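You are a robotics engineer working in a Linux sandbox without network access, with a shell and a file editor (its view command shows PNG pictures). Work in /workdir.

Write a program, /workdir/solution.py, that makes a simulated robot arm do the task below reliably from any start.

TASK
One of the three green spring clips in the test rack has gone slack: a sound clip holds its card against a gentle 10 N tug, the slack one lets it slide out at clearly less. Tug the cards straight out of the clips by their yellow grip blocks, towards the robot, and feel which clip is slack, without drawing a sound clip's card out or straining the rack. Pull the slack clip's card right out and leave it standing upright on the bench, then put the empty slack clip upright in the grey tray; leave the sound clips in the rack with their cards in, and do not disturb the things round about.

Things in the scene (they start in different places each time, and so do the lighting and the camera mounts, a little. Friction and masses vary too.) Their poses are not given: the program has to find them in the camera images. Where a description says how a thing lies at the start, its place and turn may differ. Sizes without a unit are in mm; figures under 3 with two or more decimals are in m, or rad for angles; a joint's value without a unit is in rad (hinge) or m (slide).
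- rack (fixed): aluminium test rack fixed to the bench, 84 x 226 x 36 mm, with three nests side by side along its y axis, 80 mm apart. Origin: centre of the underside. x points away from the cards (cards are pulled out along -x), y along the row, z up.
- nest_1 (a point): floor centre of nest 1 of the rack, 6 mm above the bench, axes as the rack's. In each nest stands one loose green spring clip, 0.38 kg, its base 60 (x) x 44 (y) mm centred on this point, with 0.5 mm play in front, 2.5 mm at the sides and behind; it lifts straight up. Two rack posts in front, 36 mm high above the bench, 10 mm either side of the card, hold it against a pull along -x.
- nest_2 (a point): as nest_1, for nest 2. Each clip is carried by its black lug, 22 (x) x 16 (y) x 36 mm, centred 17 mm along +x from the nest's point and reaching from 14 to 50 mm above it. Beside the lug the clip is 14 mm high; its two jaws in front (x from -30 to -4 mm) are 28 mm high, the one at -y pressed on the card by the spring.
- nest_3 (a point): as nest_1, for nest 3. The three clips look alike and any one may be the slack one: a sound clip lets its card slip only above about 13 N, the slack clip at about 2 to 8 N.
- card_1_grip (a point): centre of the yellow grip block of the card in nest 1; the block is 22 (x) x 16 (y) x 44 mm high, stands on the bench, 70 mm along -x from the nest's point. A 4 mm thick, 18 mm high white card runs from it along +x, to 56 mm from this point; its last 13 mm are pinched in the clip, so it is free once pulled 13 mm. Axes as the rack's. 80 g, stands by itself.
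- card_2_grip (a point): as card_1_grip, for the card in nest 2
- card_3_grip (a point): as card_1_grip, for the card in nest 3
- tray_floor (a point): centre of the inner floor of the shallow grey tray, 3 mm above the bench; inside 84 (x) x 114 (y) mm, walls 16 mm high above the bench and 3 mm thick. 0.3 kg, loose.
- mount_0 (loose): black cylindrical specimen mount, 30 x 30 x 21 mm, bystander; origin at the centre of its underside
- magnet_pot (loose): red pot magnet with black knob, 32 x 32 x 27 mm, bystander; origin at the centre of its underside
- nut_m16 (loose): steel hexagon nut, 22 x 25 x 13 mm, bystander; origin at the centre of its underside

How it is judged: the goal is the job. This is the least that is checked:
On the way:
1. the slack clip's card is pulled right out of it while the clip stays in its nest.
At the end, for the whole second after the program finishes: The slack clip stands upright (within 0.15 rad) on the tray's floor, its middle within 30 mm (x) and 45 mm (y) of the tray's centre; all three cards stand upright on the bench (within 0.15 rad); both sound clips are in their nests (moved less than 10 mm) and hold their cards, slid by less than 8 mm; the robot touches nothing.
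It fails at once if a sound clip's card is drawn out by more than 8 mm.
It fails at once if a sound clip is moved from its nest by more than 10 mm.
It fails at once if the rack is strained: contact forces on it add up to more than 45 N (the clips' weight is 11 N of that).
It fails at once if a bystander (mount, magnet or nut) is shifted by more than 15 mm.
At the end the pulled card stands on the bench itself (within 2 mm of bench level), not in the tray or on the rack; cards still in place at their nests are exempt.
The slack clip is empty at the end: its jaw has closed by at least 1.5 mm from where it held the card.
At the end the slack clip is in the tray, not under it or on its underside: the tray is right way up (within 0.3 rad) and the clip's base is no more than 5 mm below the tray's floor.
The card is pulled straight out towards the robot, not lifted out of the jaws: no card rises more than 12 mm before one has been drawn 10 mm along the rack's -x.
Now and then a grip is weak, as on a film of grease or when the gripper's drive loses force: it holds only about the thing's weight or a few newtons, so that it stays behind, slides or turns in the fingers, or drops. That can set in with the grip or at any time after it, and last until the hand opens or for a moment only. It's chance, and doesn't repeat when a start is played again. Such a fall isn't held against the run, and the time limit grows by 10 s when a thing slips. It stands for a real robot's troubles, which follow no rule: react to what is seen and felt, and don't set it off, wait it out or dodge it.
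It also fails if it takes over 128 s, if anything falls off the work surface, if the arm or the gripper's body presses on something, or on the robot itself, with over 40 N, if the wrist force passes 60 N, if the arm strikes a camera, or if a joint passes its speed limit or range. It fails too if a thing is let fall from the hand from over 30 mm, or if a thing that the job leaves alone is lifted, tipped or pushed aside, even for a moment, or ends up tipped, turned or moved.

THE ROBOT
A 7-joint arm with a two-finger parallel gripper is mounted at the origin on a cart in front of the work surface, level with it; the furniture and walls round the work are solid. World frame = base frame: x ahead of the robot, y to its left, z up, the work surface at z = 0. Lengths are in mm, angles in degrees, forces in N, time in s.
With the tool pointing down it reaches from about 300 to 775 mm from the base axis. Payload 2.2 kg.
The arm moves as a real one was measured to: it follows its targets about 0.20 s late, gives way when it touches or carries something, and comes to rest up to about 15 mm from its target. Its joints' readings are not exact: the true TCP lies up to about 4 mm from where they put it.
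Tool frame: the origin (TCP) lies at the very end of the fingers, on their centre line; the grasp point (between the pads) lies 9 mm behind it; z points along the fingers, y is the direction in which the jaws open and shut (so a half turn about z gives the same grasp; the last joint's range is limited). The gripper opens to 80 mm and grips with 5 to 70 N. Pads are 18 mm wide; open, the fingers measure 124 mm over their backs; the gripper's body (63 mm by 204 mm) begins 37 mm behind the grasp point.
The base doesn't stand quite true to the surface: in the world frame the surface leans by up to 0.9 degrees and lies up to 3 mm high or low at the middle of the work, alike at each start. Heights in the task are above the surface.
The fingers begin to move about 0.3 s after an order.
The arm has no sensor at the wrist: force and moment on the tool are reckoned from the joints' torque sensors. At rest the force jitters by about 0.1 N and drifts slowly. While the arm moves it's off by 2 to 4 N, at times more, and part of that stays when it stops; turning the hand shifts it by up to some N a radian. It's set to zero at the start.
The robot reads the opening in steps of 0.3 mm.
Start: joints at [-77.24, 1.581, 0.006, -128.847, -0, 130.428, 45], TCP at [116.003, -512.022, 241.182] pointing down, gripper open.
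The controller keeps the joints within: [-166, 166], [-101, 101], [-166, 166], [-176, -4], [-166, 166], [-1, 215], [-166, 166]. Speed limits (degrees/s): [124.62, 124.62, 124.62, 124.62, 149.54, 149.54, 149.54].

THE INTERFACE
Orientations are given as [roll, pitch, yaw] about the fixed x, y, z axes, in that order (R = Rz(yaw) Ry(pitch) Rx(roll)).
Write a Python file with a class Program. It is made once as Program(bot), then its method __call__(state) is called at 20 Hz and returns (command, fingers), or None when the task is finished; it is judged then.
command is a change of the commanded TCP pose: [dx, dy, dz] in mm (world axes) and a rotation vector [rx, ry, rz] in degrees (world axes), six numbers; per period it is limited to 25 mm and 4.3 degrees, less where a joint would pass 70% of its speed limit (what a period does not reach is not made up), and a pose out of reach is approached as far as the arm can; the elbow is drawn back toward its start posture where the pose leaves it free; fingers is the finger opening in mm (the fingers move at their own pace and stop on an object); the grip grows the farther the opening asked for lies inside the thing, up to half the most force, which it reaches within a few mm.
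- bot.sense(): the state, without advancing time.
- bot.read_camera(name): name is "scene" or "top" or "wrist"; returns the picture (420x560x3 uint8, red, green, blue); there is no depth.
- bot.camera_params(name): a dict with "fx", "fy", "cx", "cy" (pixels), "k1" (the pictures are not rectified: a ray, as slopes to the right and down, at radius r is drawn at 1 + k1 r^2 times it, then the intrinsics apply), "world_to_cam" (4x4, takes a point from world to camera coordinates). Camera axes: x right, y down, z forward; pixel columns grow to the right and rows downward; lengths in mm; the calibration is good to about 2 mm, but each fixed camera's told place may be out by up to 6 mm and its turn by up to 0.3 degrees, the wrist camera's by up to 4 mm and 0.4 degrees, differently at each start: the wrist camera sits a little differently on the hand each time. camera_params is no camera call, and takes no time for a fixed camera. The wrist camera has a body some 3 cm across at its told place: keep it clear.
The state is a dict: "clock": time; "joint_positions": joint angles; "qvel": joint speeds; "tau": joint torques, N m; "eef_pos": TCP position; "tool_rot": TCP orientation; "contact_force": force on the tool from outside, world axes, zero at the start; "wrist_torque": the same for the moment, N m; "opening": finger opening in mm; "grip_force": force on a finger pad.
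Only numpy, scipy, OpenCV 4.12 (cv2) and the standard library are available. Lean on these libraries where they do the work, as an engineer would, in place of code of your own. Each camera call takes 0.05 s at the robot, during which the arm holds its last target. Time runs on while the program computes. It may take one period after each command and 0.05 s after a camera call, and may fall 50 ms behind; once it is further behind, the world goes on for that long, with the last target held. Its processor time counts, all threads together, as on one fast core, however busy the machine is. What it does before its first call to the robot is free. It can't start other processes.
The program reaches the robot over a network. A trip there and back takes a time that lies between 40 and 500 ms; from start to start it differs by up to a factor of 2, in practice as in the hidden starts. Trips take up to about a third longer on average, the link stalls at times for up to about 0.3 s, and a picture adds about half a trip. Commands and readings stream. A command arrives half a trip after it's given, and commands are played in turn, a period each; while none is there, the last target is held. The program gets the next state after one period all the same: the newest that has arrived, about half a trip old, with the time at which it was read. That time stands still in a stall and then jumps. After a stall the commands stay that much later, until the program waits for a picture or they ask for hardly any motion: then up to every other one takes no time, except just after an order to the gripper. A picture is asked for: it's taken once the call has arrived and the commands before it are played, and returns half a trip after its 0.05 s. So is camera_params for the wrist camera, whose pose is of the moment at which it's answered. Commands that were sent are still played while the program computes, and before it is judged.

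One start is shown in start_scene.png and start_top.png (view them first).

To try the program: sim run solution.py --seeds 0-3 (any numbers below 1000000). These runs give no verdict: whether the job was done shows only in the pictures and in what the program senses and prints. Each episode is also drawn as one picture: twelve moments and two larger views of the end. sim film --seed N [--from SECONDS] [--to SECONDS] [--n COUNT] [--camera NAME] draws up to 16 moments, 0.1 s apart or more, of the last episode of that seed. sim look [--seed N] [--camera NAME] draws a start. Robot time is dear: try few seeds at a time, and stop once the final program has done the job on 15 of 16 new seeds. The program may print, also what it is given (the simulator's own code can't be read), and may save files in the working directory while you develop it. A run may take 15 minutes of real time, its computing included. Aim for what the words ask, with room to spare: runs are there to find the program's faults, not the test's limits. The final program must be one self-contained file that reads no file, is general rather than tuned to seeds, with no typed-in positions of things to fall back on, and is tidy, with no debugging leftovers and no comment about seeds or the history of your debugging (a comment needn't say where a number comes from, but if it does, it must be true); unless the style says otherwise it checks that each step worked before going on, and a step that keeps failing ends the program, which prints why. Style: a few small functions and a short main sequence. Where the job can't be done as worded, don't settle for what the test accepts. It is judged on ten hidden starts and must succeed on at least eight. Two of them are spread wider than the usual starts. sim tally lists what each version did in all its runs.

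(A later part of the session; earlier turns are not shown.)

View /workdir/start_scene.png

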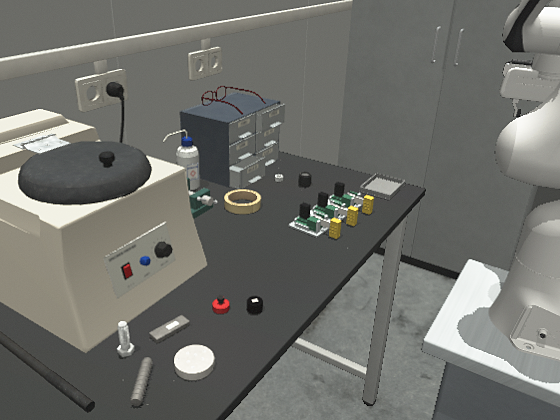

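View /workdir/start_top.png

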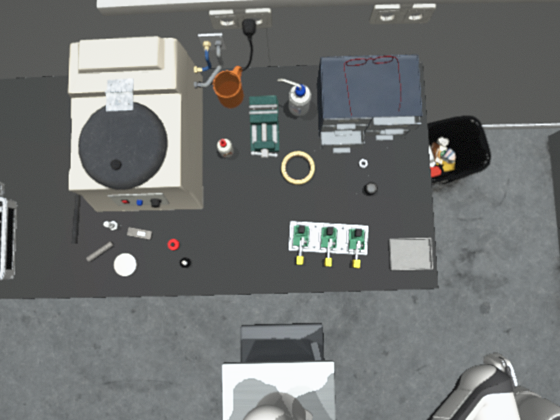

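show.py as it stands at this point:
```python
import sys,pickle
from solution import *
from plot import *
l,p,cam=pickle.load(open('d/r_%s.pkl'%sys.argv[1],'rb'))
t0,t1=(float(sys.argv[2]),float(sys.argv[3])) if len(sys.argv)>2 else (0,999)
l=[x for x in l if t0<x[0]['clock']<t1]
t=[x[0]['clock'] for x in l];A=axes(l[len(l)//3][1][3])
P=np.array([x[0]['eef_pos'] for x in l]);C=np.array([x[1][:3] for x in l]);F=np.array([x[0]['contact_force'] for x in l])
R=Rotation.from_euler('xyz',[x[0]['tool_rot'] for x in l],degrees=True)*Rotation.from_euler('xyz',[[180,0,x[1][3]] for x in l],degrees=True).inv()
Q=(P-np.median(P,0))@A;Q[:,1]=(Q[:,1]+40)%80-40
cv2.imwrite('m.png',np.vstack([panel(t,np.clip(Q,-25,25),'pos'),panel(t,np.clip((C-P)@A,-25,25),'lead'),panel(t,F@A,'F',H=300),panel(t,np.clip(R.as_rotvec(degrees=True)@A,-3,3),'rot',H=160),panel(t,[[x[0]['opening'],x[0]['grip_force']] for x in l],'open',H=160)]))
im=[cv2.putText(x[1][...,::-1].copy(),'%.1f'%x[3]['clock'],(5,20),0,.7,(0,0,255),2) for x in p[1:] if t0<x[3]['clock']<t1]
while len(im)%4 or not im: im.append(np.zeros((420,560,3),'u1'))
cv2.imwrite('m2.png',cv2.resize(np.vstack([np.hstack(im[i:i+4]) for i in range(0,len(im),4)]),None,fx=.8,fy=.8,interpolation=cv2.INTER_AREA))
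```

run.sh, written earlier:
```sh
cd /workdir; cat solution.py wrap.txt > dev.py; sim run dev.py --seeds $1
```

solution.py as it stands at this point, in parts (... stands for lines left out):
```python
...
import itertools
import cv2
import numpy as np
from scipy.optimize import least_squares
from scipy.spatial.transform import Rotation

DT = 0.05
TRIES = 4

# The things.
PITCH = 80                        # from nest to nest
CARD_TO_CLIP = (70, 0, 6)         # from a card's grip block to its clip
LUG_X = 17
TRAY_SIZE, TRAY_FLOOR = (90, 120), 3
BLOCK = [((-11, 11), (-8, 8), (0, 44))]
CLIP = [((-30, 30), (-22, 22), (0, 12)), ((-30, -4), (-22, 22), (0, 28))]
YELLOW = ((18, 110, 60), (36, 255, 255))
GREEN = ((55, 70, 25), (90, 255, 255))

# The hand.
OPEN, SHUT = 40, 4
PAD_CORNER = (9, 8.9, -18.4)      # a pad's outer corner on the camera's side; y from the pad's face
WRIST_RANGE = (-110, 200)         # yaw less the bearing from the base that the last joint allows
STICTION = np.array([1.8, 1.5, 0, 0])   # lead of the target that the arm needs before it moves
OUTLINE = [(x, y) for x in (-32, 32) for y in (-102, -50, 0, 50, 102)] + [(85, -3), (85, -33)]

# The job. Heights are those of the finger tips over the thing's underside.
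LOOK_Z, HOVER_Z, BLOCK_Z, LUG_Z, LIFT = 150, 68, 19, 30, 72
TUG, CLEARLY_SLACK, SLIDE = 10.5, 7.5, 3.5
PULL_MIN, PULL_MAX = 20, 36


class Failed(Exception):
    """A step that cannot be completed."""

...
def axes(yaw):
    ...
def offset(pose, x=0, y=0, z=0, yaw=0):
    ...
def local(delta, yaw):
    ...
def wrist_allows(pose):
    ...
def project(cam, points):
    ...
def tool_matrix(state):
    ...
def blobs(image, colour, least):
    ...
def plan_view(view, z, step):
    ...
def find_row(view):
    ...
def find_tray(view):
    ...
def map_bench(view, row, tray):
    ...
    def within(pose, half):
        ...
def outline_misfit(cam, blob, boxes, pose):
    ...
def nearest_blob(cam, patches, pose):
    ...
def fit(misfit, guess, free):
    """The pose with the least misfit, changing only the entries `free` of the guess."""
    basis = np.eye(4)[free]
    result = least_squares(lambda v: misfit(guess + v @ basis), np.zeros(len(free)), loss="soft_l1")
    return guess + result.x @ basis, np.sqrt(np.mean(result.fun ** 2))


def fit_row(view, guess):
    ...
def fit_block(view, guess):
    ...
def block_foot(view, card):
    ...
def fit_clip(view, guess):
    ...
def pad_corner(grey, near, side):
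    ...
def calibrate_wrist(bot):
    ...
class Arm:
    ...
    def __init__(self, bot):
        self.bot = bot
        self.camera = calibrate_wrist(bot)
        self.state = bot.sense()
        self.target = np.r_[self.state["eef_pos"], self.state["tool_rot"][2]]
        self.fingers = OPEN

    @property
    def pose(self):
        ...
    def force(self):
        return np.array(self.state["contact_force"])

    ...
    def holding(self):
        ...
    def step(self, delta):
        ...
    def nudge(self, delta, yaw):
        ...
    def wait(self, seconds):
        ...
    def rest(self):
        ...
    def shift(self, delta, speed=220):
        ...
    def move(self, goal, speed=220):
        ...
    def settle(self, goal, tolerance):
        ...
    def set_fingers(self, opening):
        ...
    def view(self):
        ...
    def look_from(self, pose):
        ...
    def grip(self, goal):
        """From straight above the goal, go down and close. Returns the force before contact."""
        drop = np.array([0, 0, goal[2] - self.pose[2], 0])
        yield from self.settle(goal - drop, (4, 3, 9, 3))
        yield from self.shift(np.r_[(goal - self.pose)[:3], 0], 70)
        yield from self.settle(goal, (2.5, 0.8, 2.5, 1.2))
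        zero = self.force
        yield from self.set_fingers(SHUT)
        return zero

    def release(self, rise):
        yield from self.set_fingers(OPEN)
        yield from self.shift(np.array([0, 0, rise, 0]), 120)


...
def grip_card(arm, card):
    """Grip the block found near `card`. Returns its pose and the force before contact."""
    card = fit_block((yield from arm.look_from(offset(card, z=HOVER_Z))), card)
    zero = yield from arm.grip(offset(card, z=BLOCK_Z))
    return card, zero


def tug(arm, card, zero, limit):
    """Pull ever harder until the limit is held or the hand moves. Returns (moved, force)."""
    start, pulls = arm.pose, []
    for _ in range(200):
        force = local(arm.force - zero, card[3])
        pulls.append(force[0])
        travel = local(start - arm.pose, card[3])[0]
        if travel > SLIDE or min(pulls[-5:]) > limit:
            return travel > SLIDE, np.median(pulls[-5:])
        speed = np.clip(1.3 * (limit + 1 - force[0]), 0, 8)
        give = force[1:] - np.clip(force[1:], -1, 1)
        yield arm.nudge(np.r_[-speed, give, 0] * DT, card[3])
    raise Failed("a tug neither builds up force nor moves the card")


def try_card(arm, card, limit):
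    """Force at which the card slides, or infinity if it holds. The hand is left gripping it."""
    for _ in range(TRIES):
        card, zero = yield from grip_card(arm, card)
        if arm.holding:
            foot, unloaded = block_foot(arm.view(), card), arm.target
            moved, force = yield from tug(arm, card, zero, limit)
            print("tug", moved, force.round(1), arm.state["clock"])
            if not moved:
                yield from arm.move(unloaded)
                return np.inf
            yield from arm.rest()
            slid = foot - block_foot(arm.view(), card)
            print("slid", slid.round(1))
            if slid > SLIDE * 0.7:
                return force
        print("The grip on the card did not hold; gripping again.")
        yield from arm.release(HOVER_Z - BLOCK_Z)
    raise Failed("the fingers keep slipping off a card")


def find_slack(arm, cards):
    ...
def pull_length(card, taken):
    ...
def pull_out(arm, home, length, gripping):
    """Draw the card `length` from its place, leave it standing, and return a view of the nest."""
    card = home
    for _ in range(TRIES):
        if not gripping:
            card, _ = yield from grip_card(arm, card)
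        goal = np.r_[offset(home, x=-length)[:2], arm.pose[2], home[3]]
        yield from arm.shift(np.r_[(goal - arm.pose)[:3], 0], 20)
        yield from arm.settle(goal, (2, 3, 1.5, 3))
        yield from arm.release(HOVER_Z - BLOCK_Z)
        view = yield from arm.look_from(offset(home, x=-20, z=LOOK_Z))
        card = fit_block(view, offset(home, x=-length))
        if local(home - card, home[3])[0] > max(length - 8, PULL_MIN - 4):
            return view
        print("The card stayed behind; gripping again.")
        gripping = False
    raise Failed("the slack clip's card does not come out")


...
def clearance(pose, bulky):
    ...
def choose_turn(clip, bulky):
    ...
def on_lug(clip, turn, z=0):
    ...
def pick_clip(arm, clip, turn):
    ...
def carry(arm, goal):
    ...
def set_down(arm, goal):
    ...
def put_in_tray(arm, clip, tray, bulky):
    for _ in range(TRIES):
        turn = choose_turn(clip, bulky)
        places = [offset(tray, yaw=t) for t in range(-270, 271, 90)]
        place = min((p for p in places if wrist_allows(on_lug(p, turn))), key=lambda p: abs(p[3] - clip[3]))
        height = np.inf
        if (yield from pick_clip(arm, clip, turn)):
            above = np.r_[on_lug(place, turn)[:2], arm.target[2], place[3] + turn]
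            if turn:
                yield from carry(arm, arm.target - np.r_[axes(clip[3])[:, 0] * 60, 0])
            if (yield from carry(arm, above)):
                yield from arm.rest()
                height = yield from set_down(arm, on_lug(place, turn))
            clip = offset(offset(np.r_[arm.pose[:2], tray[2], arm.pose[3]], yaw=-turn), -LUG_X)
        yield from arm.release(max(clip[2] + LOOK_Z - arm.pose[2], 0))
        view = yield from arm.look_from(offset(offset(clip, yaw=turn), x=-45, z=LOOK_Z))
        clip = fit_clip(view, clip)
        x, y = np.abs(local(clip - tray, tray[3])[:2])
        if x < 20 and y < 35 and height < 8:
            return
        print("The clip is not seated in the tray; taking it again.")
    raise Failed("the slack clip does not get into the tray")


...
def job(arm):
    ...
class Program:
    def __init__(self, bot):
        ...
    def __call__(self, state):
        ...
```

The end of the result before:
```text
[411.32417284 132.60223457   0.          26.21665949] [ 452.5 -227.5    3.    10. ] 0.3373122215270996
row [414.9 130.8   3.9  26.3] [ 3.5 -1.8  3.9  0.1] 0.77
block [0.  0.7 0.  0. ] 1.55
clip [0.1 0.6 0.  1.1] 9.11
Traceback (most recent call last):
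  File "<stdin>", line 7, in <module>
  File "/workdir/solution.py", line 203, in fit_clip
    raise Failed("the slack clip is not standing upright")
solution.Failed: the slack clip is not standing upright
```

```bash
cd /workdir; python3 - <<'E'
import pickle,glob,time
from solution import *
l,p=pickle.load(open(sorted(glob.glob('d/p1*'))[-1],'rb'))
im,cam=p[2][1:3];o=im[...,::-1].copy()
B=blobs(im,GREEN,30);print([len(b) for b in B])
for b,c in zip(B,COL if 0 else itertools.cycle([(0,0,255),(255,0,0),(0,255,255),(255,0,255)])): o[b[:,1],b[:,0]]=c
o=cv2.resize(np.vstack([o[:200,50:470],im[:200,50:470,::-1]]),None,fx=4,fy=4,interpolation=0)
row=np.array([414.9,130.8,3.9,26.3])
for y in(-80,0,80):
    k=offset(row,70,y,6)
    for box in CLIP:
        q=(project(cam,np.array(list(itertools.product(*box)))@axes(k[3]).T+k[:3])-[50,-200])*4+2
        for a in q: cv2.circle(o,tuple(a.astype(int)),3,(0,0,255),-1)
cv2.imwrite('m.png',o)
E
```

View /workdir/m.png

```text
[4761, 4731, 4744]
```

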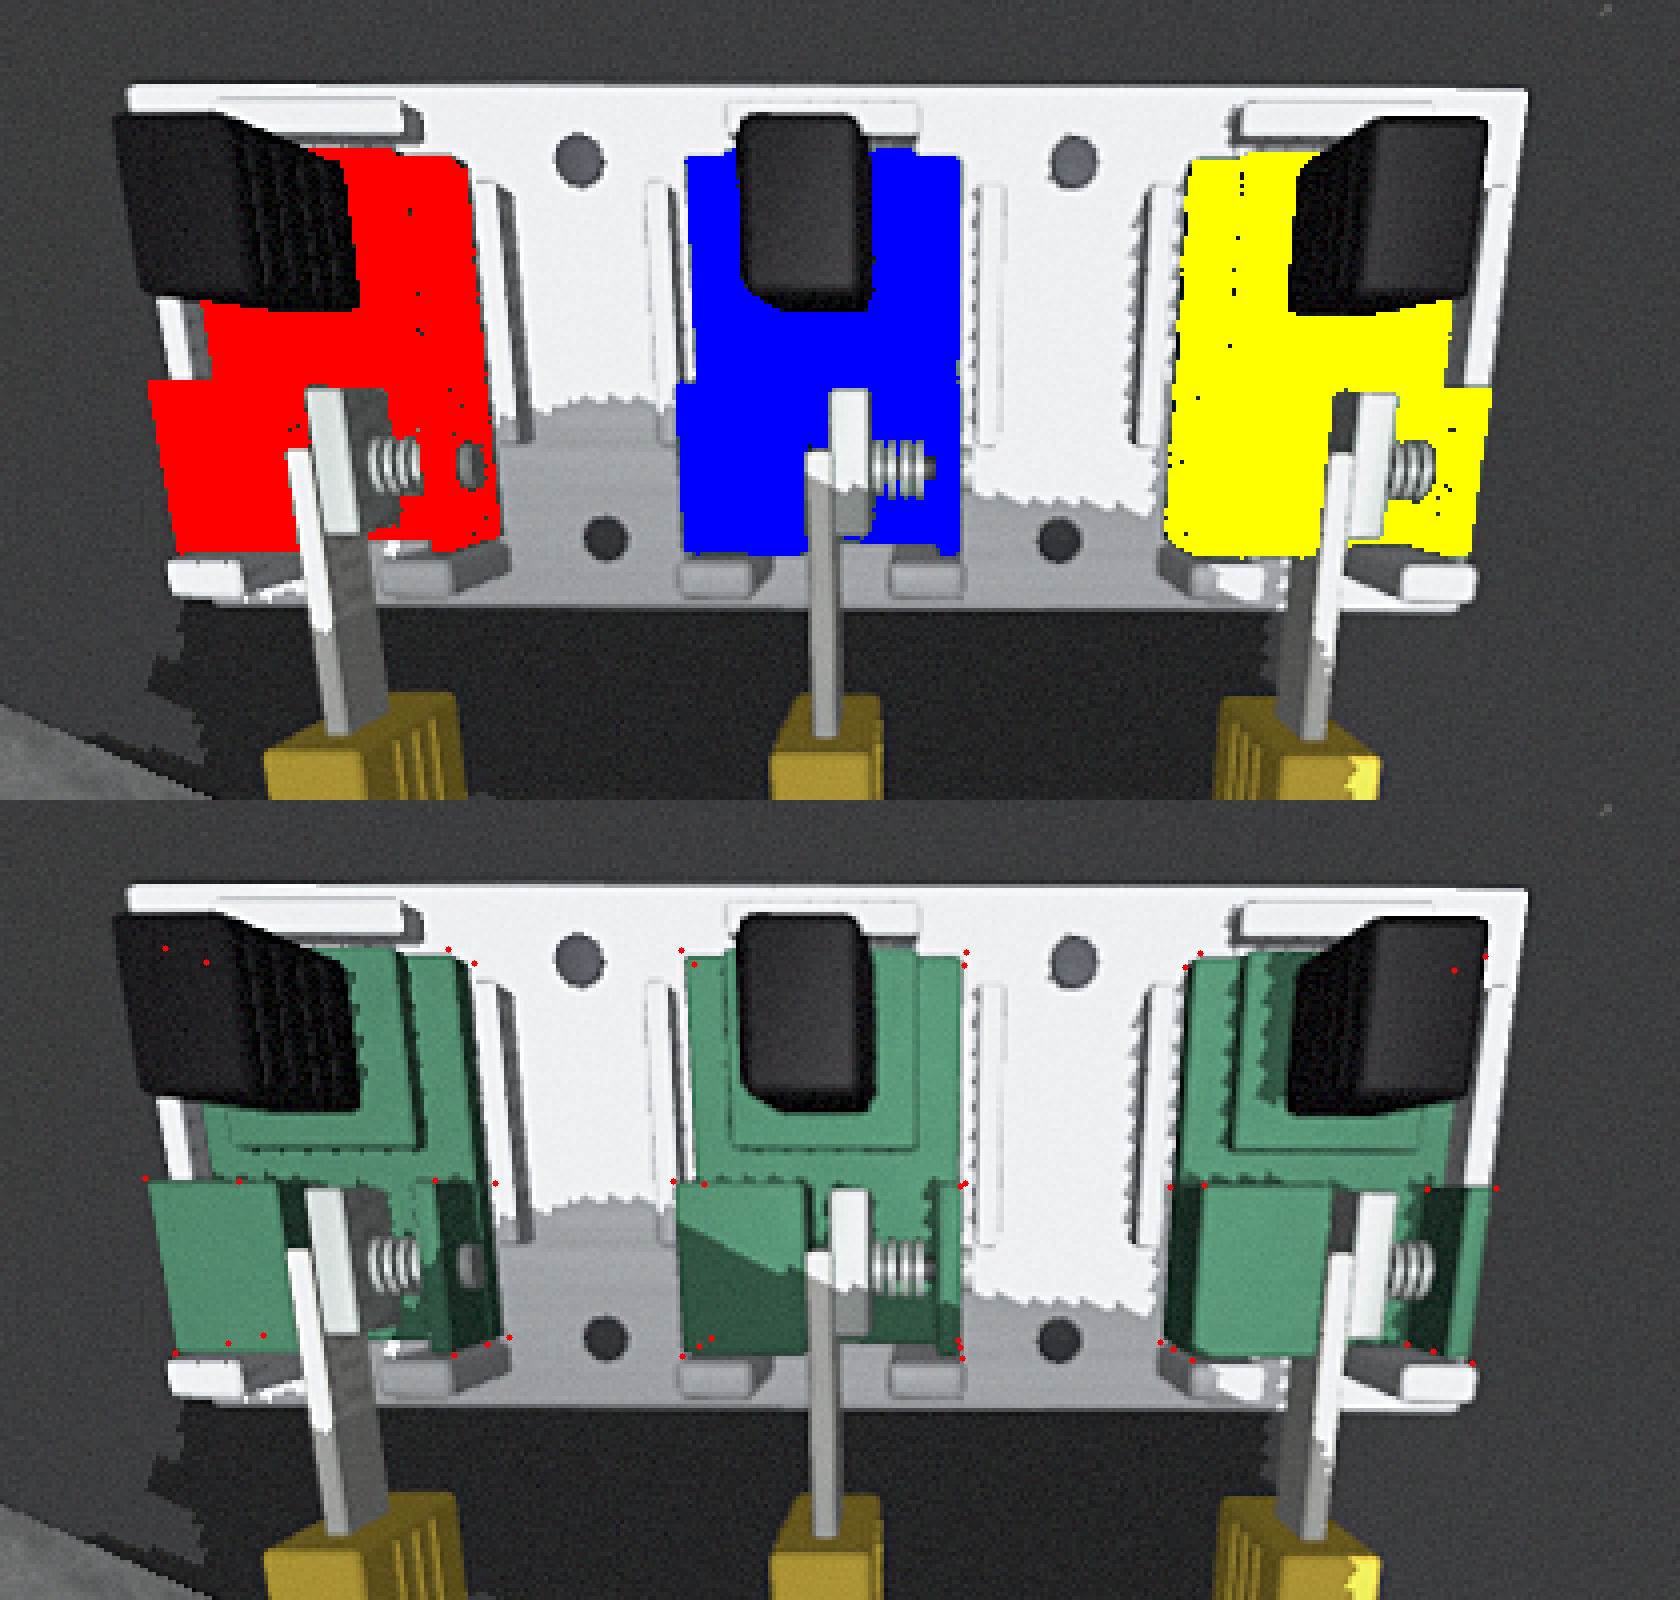

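```bash
cd /workdir; python3 - <<'E'
s=open('solution.py').read()
s=s.replace("np.sqrt(np.mean(result.fun ** 2))","np.percentile(np.abs(result.fun), 70)")
s=s.replace("(-22, 22), (0, 12))","(-22, 22), (0, 9))")
s=s.replace("offset(home, x=-20, z=LOOK_Z)","offset(home, x=-20, y=10, z=LOOK_Z)").replace("x=-45, z=LOOK_Z","x=-45, y=15, z=LOOK_Z")
open('solution.py','w').write(s)
E
sh run.sh 0
```

```text
seed 0: ran (70.06 s, 0.36 s of it while the program computed)
  peaks (forces smoothed over 0.04 s; joint_speed as a share of its limit): {'wrist_N': 11.19, 'joint_speed': 0.3}
  printed:
    cal [-1.5  1.  -0.7]
    row [ 460.8 -106.4    1.9  -22.8] [ 0.1 -2.2  1.9  0.4] 0.64
    block [-1.   0.3  0.   0. ] 1.14
    settle 0 [ 3.1 -0.3  0.   1.1] 8.2833
    settle 0 [ 0.9 -0.3 -1.1  1.1] 9.7833
    tug False 10.6 16.725
    Card 1 holds.
    block [-0.6  0.2  0.   0. ] 1.13
    settle 0 [-2.8 -0.6  0.  -0.8] 20.8
    settle 21 [ 1.5  0.4 -2.1 -0.8] 23.25
    tug False 10.8 29.3833
    Card 2 holds.
    block [-0.4  0.6  0.   0. ] 1.53
    settle 0 [ 0.8  1.   0.  -0.9] 33.7333
    settle 19 [ 1.7  0.7 -1.8 -0.9] 36.15
    tug True 4.3 40.7833
    slid 7.6
    Card 3 slides at 4.3 N.
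    length 36.0 tray [ 565.13158376 -379.73266209    4.90076541  -15.        ]
    settle 53 [ 2.  -1.4 -0.7 -0.7] 46.2333
    block [2.6 0.8 0.  0. ] 0.67
    clip [-0.   0.8  0.  -0.5] 1.38
    clear [(0, 132), (-90, 114), (90, 114), (180, 140)]
    settle 0 [ 3.7  2.3 -0.4  0.5] 51.525
    settle 6 [ 0.7  0.8 -1.5  0.4] 53.2833
    settle 18 [ 2.4 -2.3 -1.9  0.5] 60.8833
    down 2.3 6.1
    clip [ 0.2 -0.4  0.  -0.6] 1.14
    Done: clip 3 was slack and stands in the tray.
    log 6064
seed 0 drawn, picture: /workdir/pics/film_3_0.png
1 run
```

```bash
cd /workdir; python3 show.py 6064 8 48
```

View /workdir/m.png

View /workdir/m2.png

View /workdir/pics/film_3_0.png

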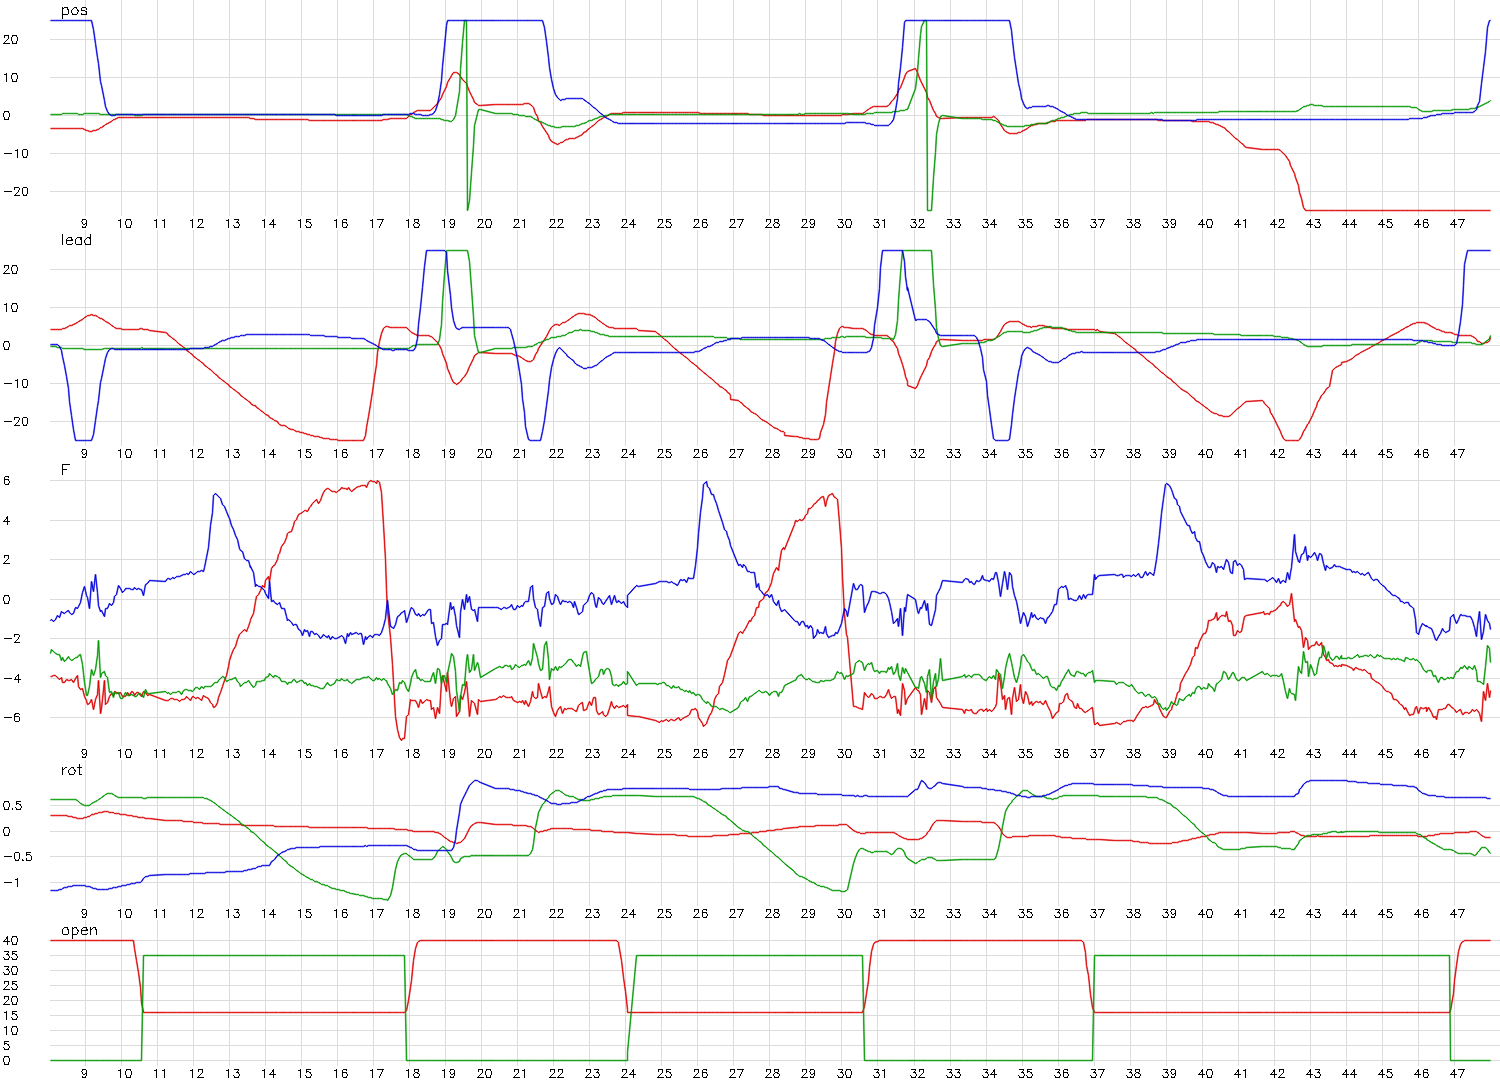

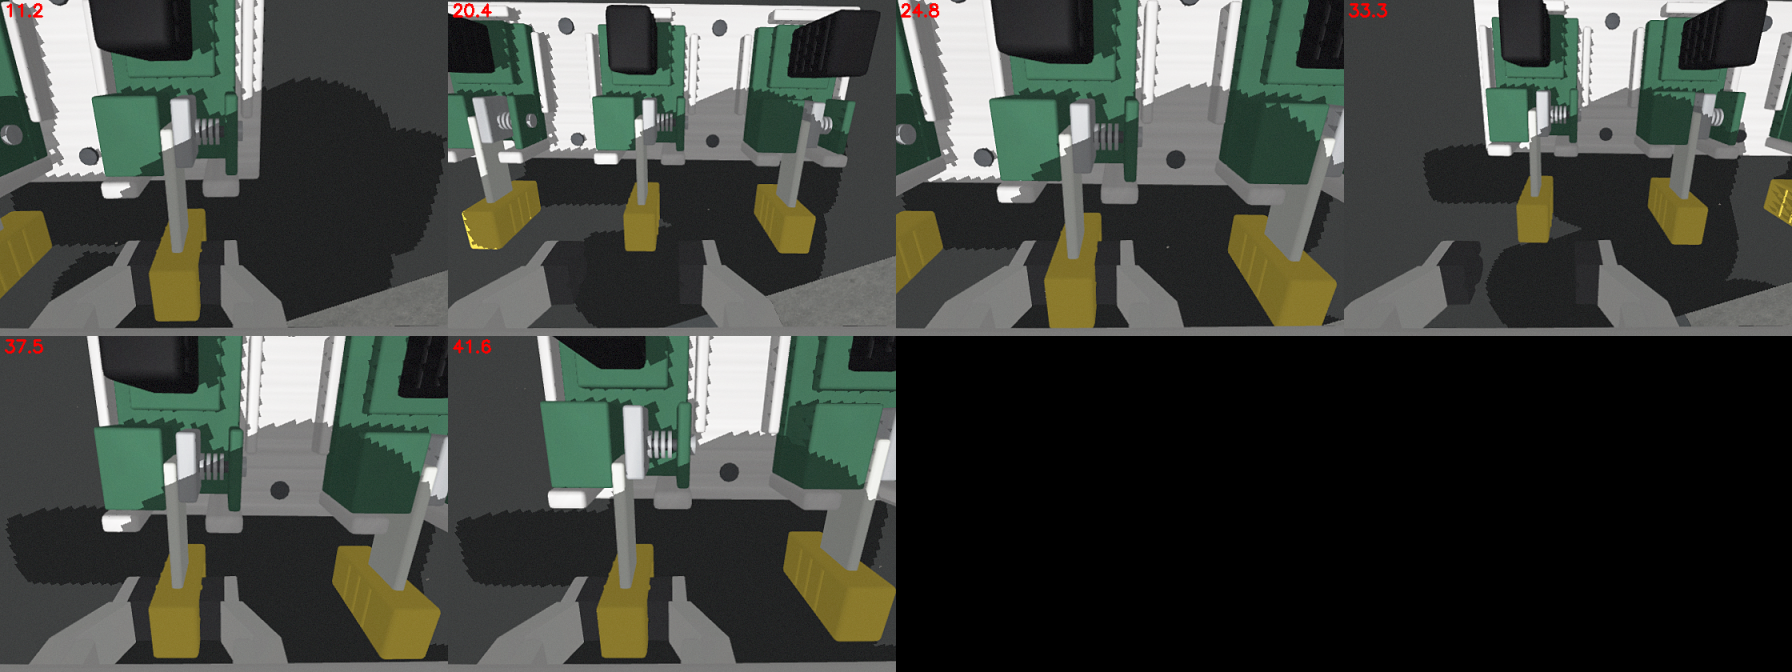

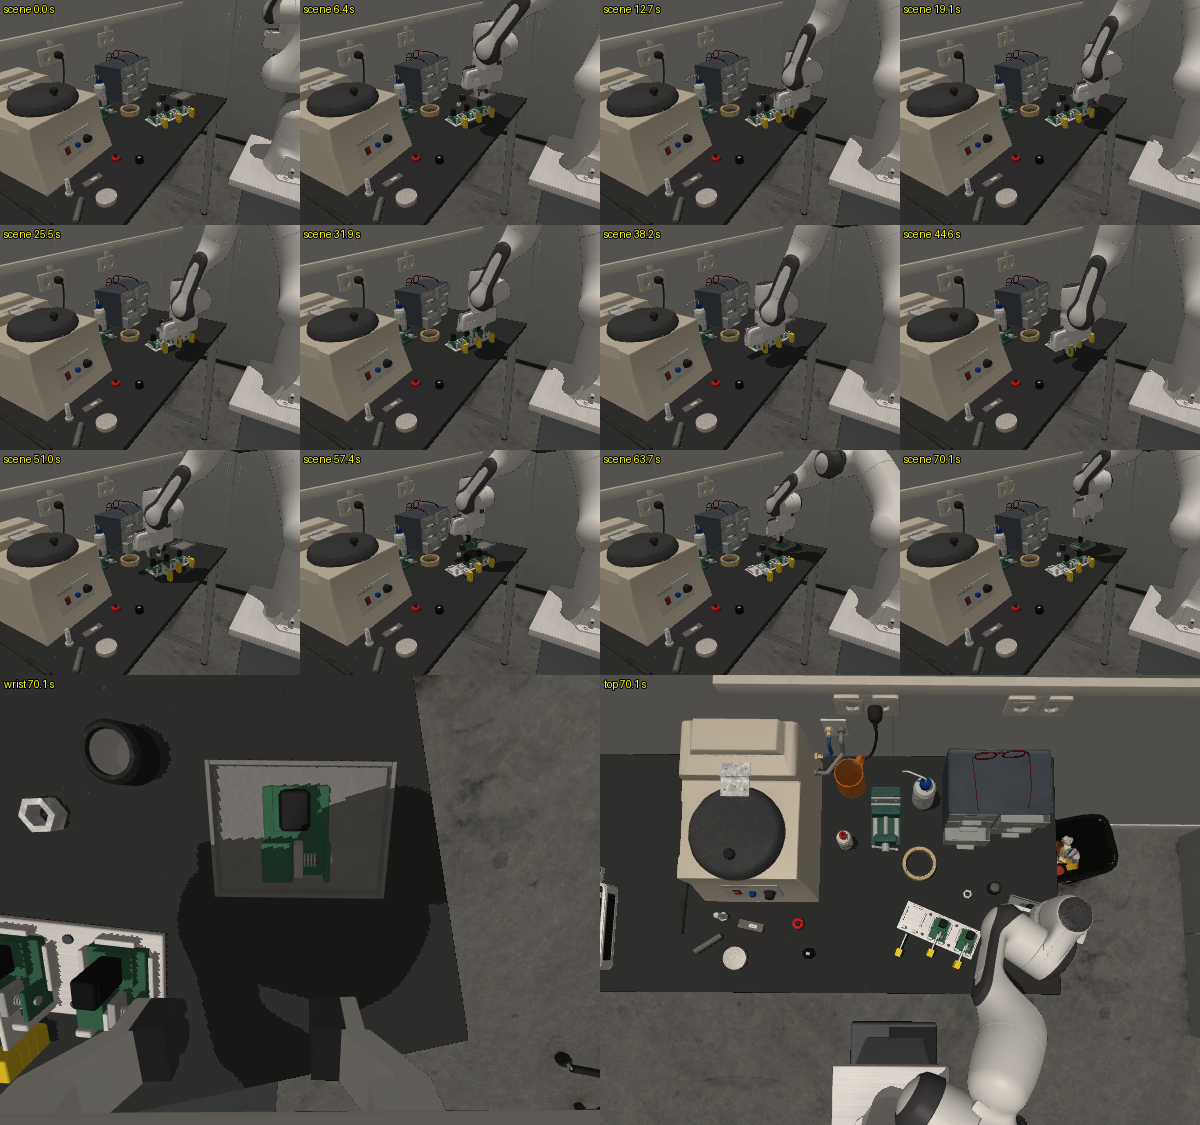

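```bash
cd /workdir; python3 - <<'E'
s=open('solution.py').read()
def rep(a,b):
    global s
    assert a in s,a
    s=s.replace(a,b)
rep("OPEN, SHUT = 40, 4","OPEN, SHUT = 44, 4")
rep("10.5, 7.5, 3.5","10.5, 7.5, 3")
rep("PITCH = 80                        # from nest to nest\n","PITCH = 80                        # from nest to nest\nPINCHED = 13                      # length of card in the jaws\n")
rep('''def tug(arm, card, zero, limit):
    """Pull ever harder until the limit is held or the hand moves. Returns (moved, force)."""''','''def tug(arm, card, zero, limit, distance):
    """Pull until the limit is held or the hand has gone the distance. Returns (moved, force)."""''')
rep('''        if travel > SLIDE or min(pulls[-5:]) > limit:
            return travel > SLIDE,''','''        if travel > distance or min(pulls[-5:]) > limit:
            return travel > distance,''')
rep('''    """Force at which the card slides, or infinity if it holds. The hand is left gripping it."""''','''    """Force at which the card slides, or infinity if it holds. Leaves the hand gripping it."""''')
rep("card, zero = yield from grip_card(arm, card)","card = yield from grip_card(arm, card)")
rep("card, _ = yield from grip_card(arm, card)","card = yield from grip_card(arm, card)")
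rep("tug(arm, card, zero, limit)\n","tug(arm, card, limit, SLIDE)\n")
rep("def tug(arm, card, zero, limit,","def tug(arm, card, limit,")
rep("local(arm.force - zero, card[3])","local(arm.force, card[3])")
rep('''Returns its pose and the force before contact."""''','''Returns its pose."""''')
rep('''    zero = yield from arm.grip(offset(card, z=BLOCK_Z))
    return card, zero''','''    yield from arm.grip(offset(card, z=BLOCK_Z))
    return card''')
rep('''go down and close. Returns the force before contact."""''','''go down, zero the force reading and close."""''')
rep('''        zero = self.force
        yield from self.set_fingers(SHUT)
        return zero
''','''        yield from self.wait(0.2)
        self.tare = np.array(self.state["contact_force"])
        yield from self.set_fingers(SHUT)
''')
rep('''        return np.array(self.state["contact_force"])''','''        return self.state["contact_force"] - self.tare''')
rep("        self.fingers = OPEN\n","        self.fingers = OPEN\n        self.tare = np.zeros(3)\n")
rep("0], 70)\n        yield from self.settle","0], 50)\n        yield from self.settle")
rep("rise, 0]), 120)","rise, 0]), 90)")
rep("if slid > SLIDE * 0.7:","if slid > 0.8 * SLIDE:")
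rep('''        goal = np.r_[offset(home, x=-length)[:2], arm.pose[2], home[3]]
        yield from arm.shift(np.r_[(goal - arm.pose)[:3], 0], 20)
        yield from arm.settle(goal, (2, 3, 1.5, 3))
''','''        goal = np.r_[offset(home, x=-length)[:2], arm.pose[2], home[3]]
        moved, _ = yield from tug(arm, card, TUG + 2, PINCHED - local(home - arm.pose, home[3])[0] + 3)
        if not moved:
            raise Failed("the card that seemed loose does not slide any further")
        yield from arm.move(np.r_[offset(goal, x=-3)[:2], arm.target[2:]], 30)
        yield from arm.settle(goal, (2, 3, 1.5, 3))
''')
open('solution.py','w').write(s)
E
sh run.sh 12; sh run.sh 143;  sh run.sh 174; sh run.sh 141
```

```text
seed 12: ran (86.98 s, 0.4 s of it while the program computed)
  peaks (forces smoothed over 0.04 s; joint_speed as a share of its limit): {'wrist_N': 11.37, 'joint_speed': 0.35}
  printed:
    cal [ 2.1 -0.7 -1.8]
    row [413.3 129.1   2.1  26.4] [ 2.  -3.6  2.1  0.2] 0.92
    block [-0.1  0.3  0.   0. ] 1.58
    settle 0 [ 3.9 -0.3  0.2  0.7] 10.6583
    settle 0 [ 0.7 -0.4 -1.9  0.5] 12.4167
    tug False 10.6 18.95
    Card 1 holds.
    block [-0.3  0.8  0.   0. ] 1.62
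    settle 0 [-3.8  1.9  0.  -0.8] 23.2333
    settle 21 [ 2.5  0.2 -2.5 -0.9] 25.8833
    tug False 10.9 32.5833
    Card 2 holds.
    block [-0.3  1.5  0.   0. ] 1.63
    settle 13 [-3.9  2.6  0.4 -0.6] 37.5333
    settle 27 [ 2.1 -0.1 -0.4 -0.8] 40.45
    tug True 6.1 45.3083
    slid 6.1
    Card 3 slides at 6.1 N.
    length 20.0 tray [ 454.49285917 -231.07001298    5.0709105    10.        ]
    settle 0 [ 1.9 -1.9 -0.  -0.9] 48.85
    block [-2.1  0.2  0.   0. ] 0.79
    clip [-0.   0.8  0.   0. ] 1.22
    clear [(0, 31), (-90, 1), (90, 1), (180, 17)]
    settle 10 [ 3.9 -0.1 -0.6  0. ] 54.6417
    settle 0 [-1.3 -0.2 -1.2  0. ] 56.2917
    clip [ 0.4 -0.6  0.   0.6] 1.42
    The clip is not seated in the tray; taking it again.
    clear [(0, 31), (-90, 1), (90, 1), (180, 17)]
    settle 9 [ 4.  -0.3 -0.4  0.6] 65.0833
    settle 0 [-1.  -0.7 -1.7  0.5] 66.7417
    settle 20 [ 2.2 -1.6 -2.8 -0.4] 77.7917
    down 2.3 6.2
    clip [-2.7 -0.5  0.  -0.9] 1.26
    Done: clip 3 was slack and stands in the tray.
    log 5938
seed 12 drawn, picture: /workdir/pics/film_4_12.png
1 run
seed 143: ran (44.78 s, 0.23 s of it while the program computed)
  peaks (forces smoothed over 0.04 s; joint_speed as a share of its limit): {'wrist_N': 5.69, 'joint_speed': 0.31}
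  printed:
    cal [-0.3 -0.   3.7]
    row [481.9  51.3   1.5 -10.8] [ 3.3 -3.3  1.5  0.3] 0.64
    block [-1.2  0.9  0.   0. ] 1.12
    settle 0 [2.9 1.  0.  1.1] 9.1917
    settle 0 [ 0.8  0.3 -1.6  0.9] 11.0
    tug True 3.5 15.7417
    slid 7.8
    Card 1 slides at 3.5 N.
    length 36.0 tray [ 523.29593828 -350.79241672    4.45848385   -5.        ]
    settle 21 [-1.8 -0.6 -0.   0.4] 20.1083
    block [-0.1 -1.   0.   0. ] 0.61
    clip [-0.4 -0.4  0.  -1.1] 1.1
    clear [(0, 150), (-90, 96), (90, 96), (180, 121)]
    settle 10 [ 3.9  0.6 -0.5  0.4] 26.1583
    settle 0 [-0.9  0.3 -1.3  0.4] 27.8083
    settle 19 [ 2.  -1.2 -1.9  0.6] 35.6
    down 2.7 6.0
    clip [-3.  -1.1  0.  -1. ] 1.1
    Done: clip 1 was slack and stands in the tray.
    log 5858
seed 143 drawn, picture: /workdir/pics/film_5_143.png
1 run
seed 174: ran (62.7 s, 0.23 s of it while the program computed)
  peaks (forces smoothed over 0.04 s; joint_speed as a share of its limit): {'wrist_N': 10.75, 'joint_speed': 0.31}
  printed:
    cal [ 3.5 -0.8  0.7]
    row [494.7 113.7   1.6  26.4] [ 5.7  3.   1.6 -0.2] 0.75
    block [-0.4  0.2  0.   0. ] 1.46
    settle 0 [ 3.3 -1.5  0.   1. ] 9.2083
    settle 0 [ 1.6  0.1 -1.7  0.7] 10.9167
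    tug False 10.7 17.2667
    Card 1 holds.
    block [-0.4  0.9  0.   0. ] 1.41
    settle 10 [-3.9  2.5  0.1 -0.9] 22.1417
    settle 26 [ 2.1 -0.6 -0.9 -1. ] 25.0417
    tug True 3.8 29.6083
    slid 8.0
    Card 2 slides at 3.8 N.
    length 36.0 tray [ 425.69362857 -387.01498693    4.6416765    -5.        ]
    settle 19 [-1.8 -0.2 -0.   0. ] 33.9583
    block [-2.  -1.1  0.   0. ] 0.64
    clip [ 0.1  0.3  0.  -0.2] 1.65
    clear [(0, 24), (-90, 1), (90, 1), (180, 24)]
    settle 12 [ 3.4  2.9 -0.9 -0.9] 39.9083
    settle 21 [-0.4 -0.7 -2.2 -0.8] 42.625
    settle 19 [ 2.3 -2.  -2.9 -0.4] 53.4083
    down 3.3 6.2
    clip [-1.3  0.2  0.  -1. ] 1.07
    Done: clip 2 was slack and stands in the tray.
    log 6146
seed 174 drawn, picture: /workdir/pics/film_6_174.png
1 run
seed 141: stopped at 43.53 s: the arm or the gripper's body pressed on something with over 40 N (gripper body/arm wrist3 on polisher_c3) (43.53 s, 0.1 s of it while the program computed)
  peaks (forces smoothed over 0.04 s; joint_speed as a share of its limit): {'wrist_N': 43.21, 'joint_speed': 0.23}
  printed:
    cal [-1.   0.1 -2.1]
    row [552.9  84.7   1.5 -28.5] [7.  3.8 1.5 0.1] 0.69
    block [-0.9  0.3  0.   0. ] 1.24
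    settle 0 [-1.4  1.4  0.   0.5] 11.2083
    settle 21 [ 1.9  0.7 -2.2  0.5] 14.1167
    tug False 10.6 21.2167
    Card 1 holds.
    block [-1.   0.5  0.   0. ] 1.2
    settle 0 [ 0.9  2.8  0.  -1.1] 25.9333
    settle 21 [ 0.8  0.7 -2.  -1. ] 28.8917
    tug False 10.7 35.6583
    Card 2 holds.
    block [0.8 0.5 0.  0. ] 5.39
seed 141 drawn, picture: /workdir/pics/film_7_141.png
1 run
```

```bash
cd /workdir; python3 show.py 5938 44 87; sim tally
```

View /workdir/m.png

View /workdir/pics/film_4_12.png

View /workdir/pics/film_7_141.png

```text
version 1, p0.py: 1 runs, on seeds 0; peak wrist force 0 N, highest fall 0 mm, largest shift of a thing to be left alone 0 mm
version 2, p1.py: 1 runs, on seeds 12; peak wrist force 2 N, highest fall 0 mm, largest shift of a thing to be left alone 0 mm
version 3, dev.py: 1 runs, on seeds 0; peak wrist force 11 N, highest fall 0 mm, largest shift of a thing to be left alone 0 mm
version 4, dev.py: 4 runs, on seeds 12,141,143,174; peak wrist force 43 N, highest fall 0 mm, largest shift of a thing to be left alone 1 mm
The program as it stands hasn't run.
```

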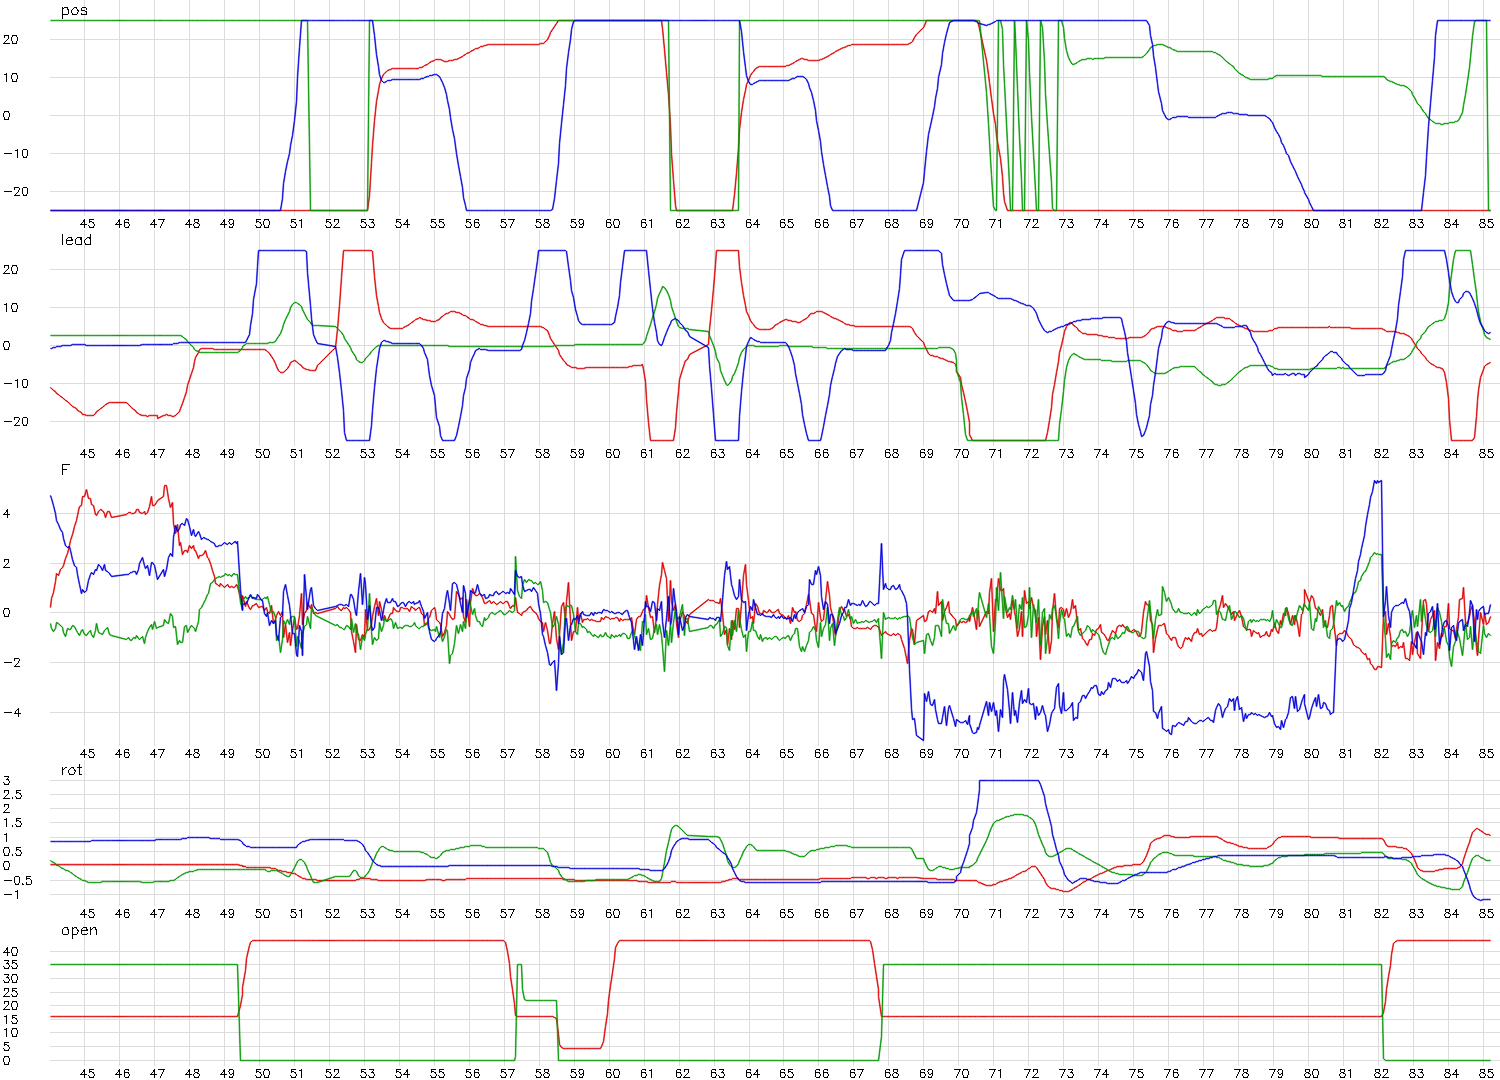

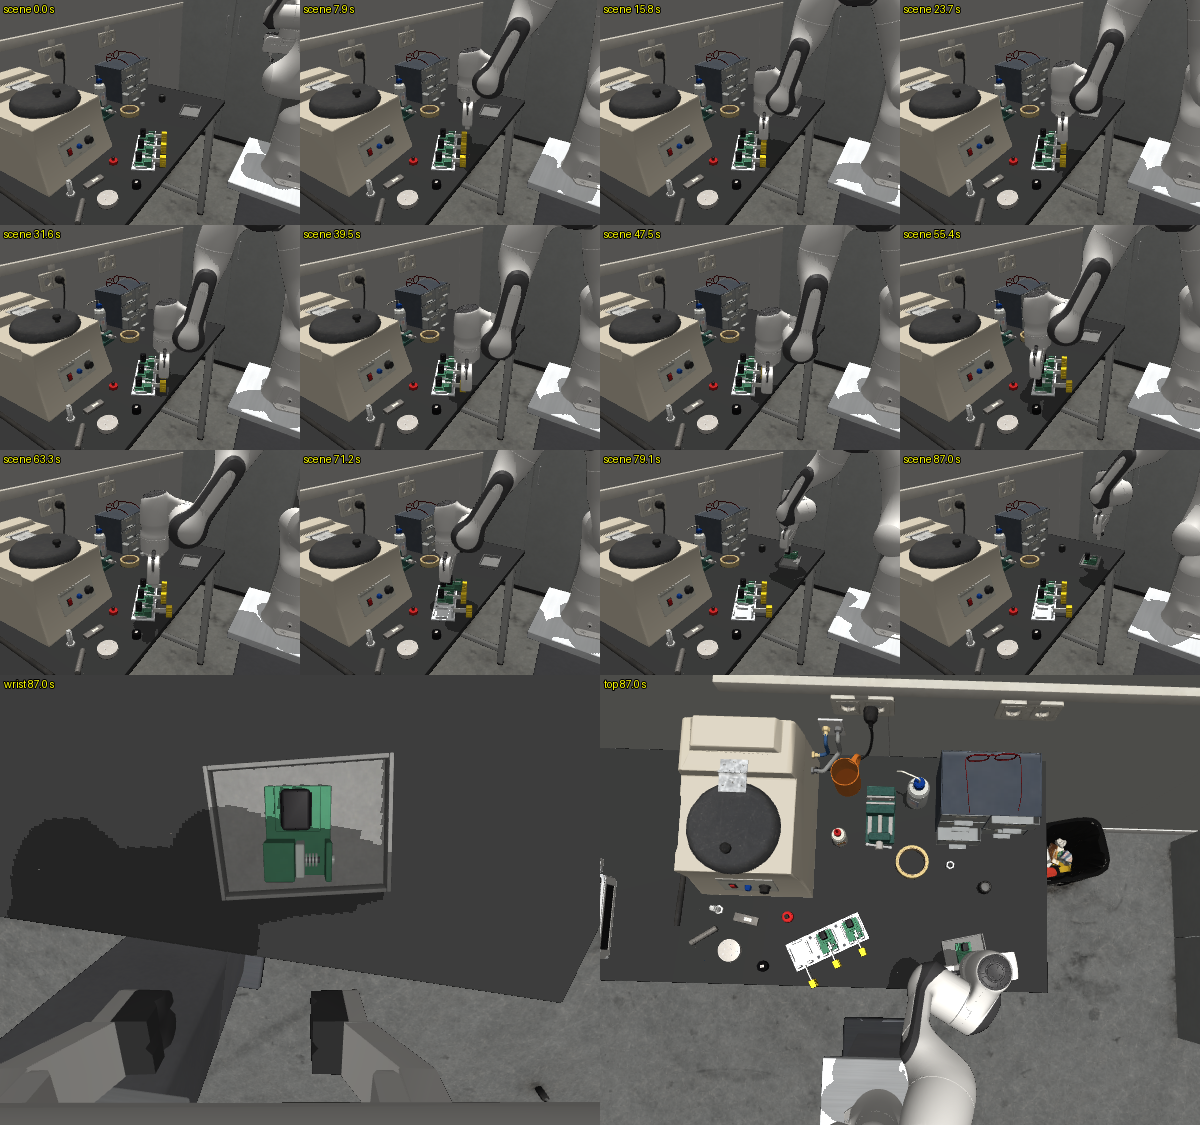

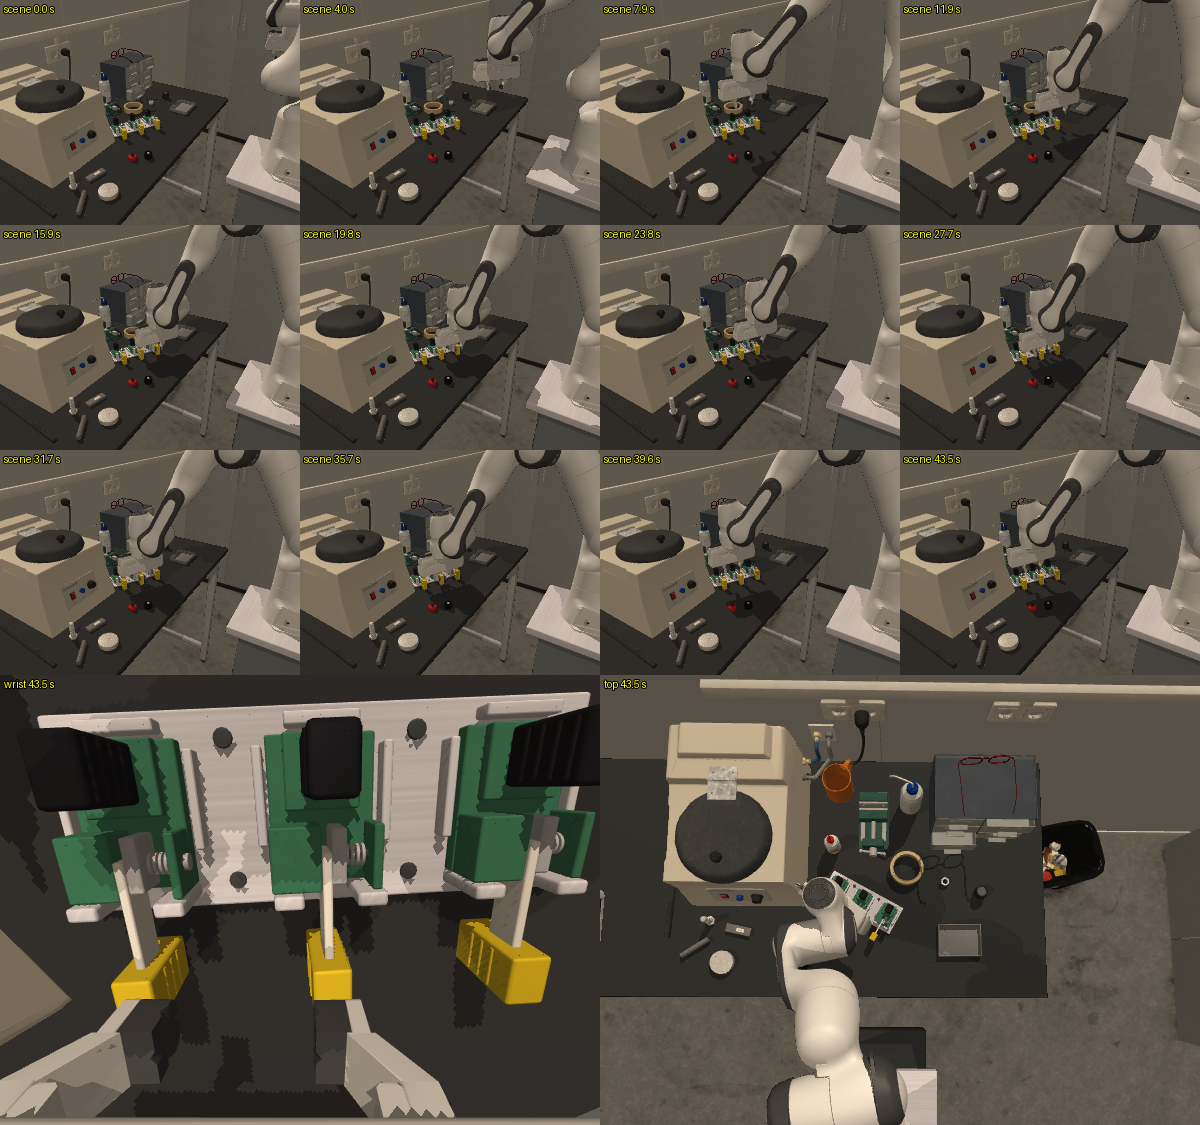

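```bash
cd /workdir; cat solution.py > p2.py; cat >> p2.py <<'E'
def job(arm):
    for yaw in (-100,-110,-119,-125):
        yield from arm.move(np.array([590,150,280,yaw])); yield from arm.wait(1)
        print(yaw,arm.pose.round(1),arm.state['joint_positions'].round(1),arm.state['tool_rot'].round(1))
    yield from arm.move(np.array([560,0,280,-80])); yield from arm.wait(1)
    print(arm.pose.round(1),arm.state['joint_positions'].round(1))
E
sim run p2.py --seeds 141
```

```text
seed 141: ran (14.56 s)
  peaks (forces smoothed over 0.04 s; joint_speed as a share of its limit): {'wrist_N': 1.24, 'joint_speed': 0.65}
  printed:
    cal [-1.   0.1 -2.1]
    -100 [588.2 148.  276.7 -99.6] [  -7.7   12.9   23.2 -109.6   -5.7  121.8  162.5] [-179.6    0.4  -99.6]
    -110 [ 591.   147.5  275.1 -108.2] [  27.4   12.9  -14.1 -108.9    2.9  121.8  165.3] [-179.3   -0.3 -108.2]
    -119 [ 588.6  146.5  276.9 -117.2] [  60.9   18.3  -51.  -108.9   16.2  120.1  165.4] [-1.796e+02  1.000e-01 -1.172e+02]
    -125 [ 588.7  146.8  276.3 -123.2] [  71.5   24.9  -64.4 -108.2   25.5  117.4  165.4] [-179.9    0.2 -123.2]
    [ 5.624e+02  4.000e-01  2.761e+02 -8.000e+01] [  46.2    8.1  -47.5 -117.8    6.6  122.   120.3]
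seed 141 drawn, picture: /workdir/pics/film_8_141.png
1 run
```

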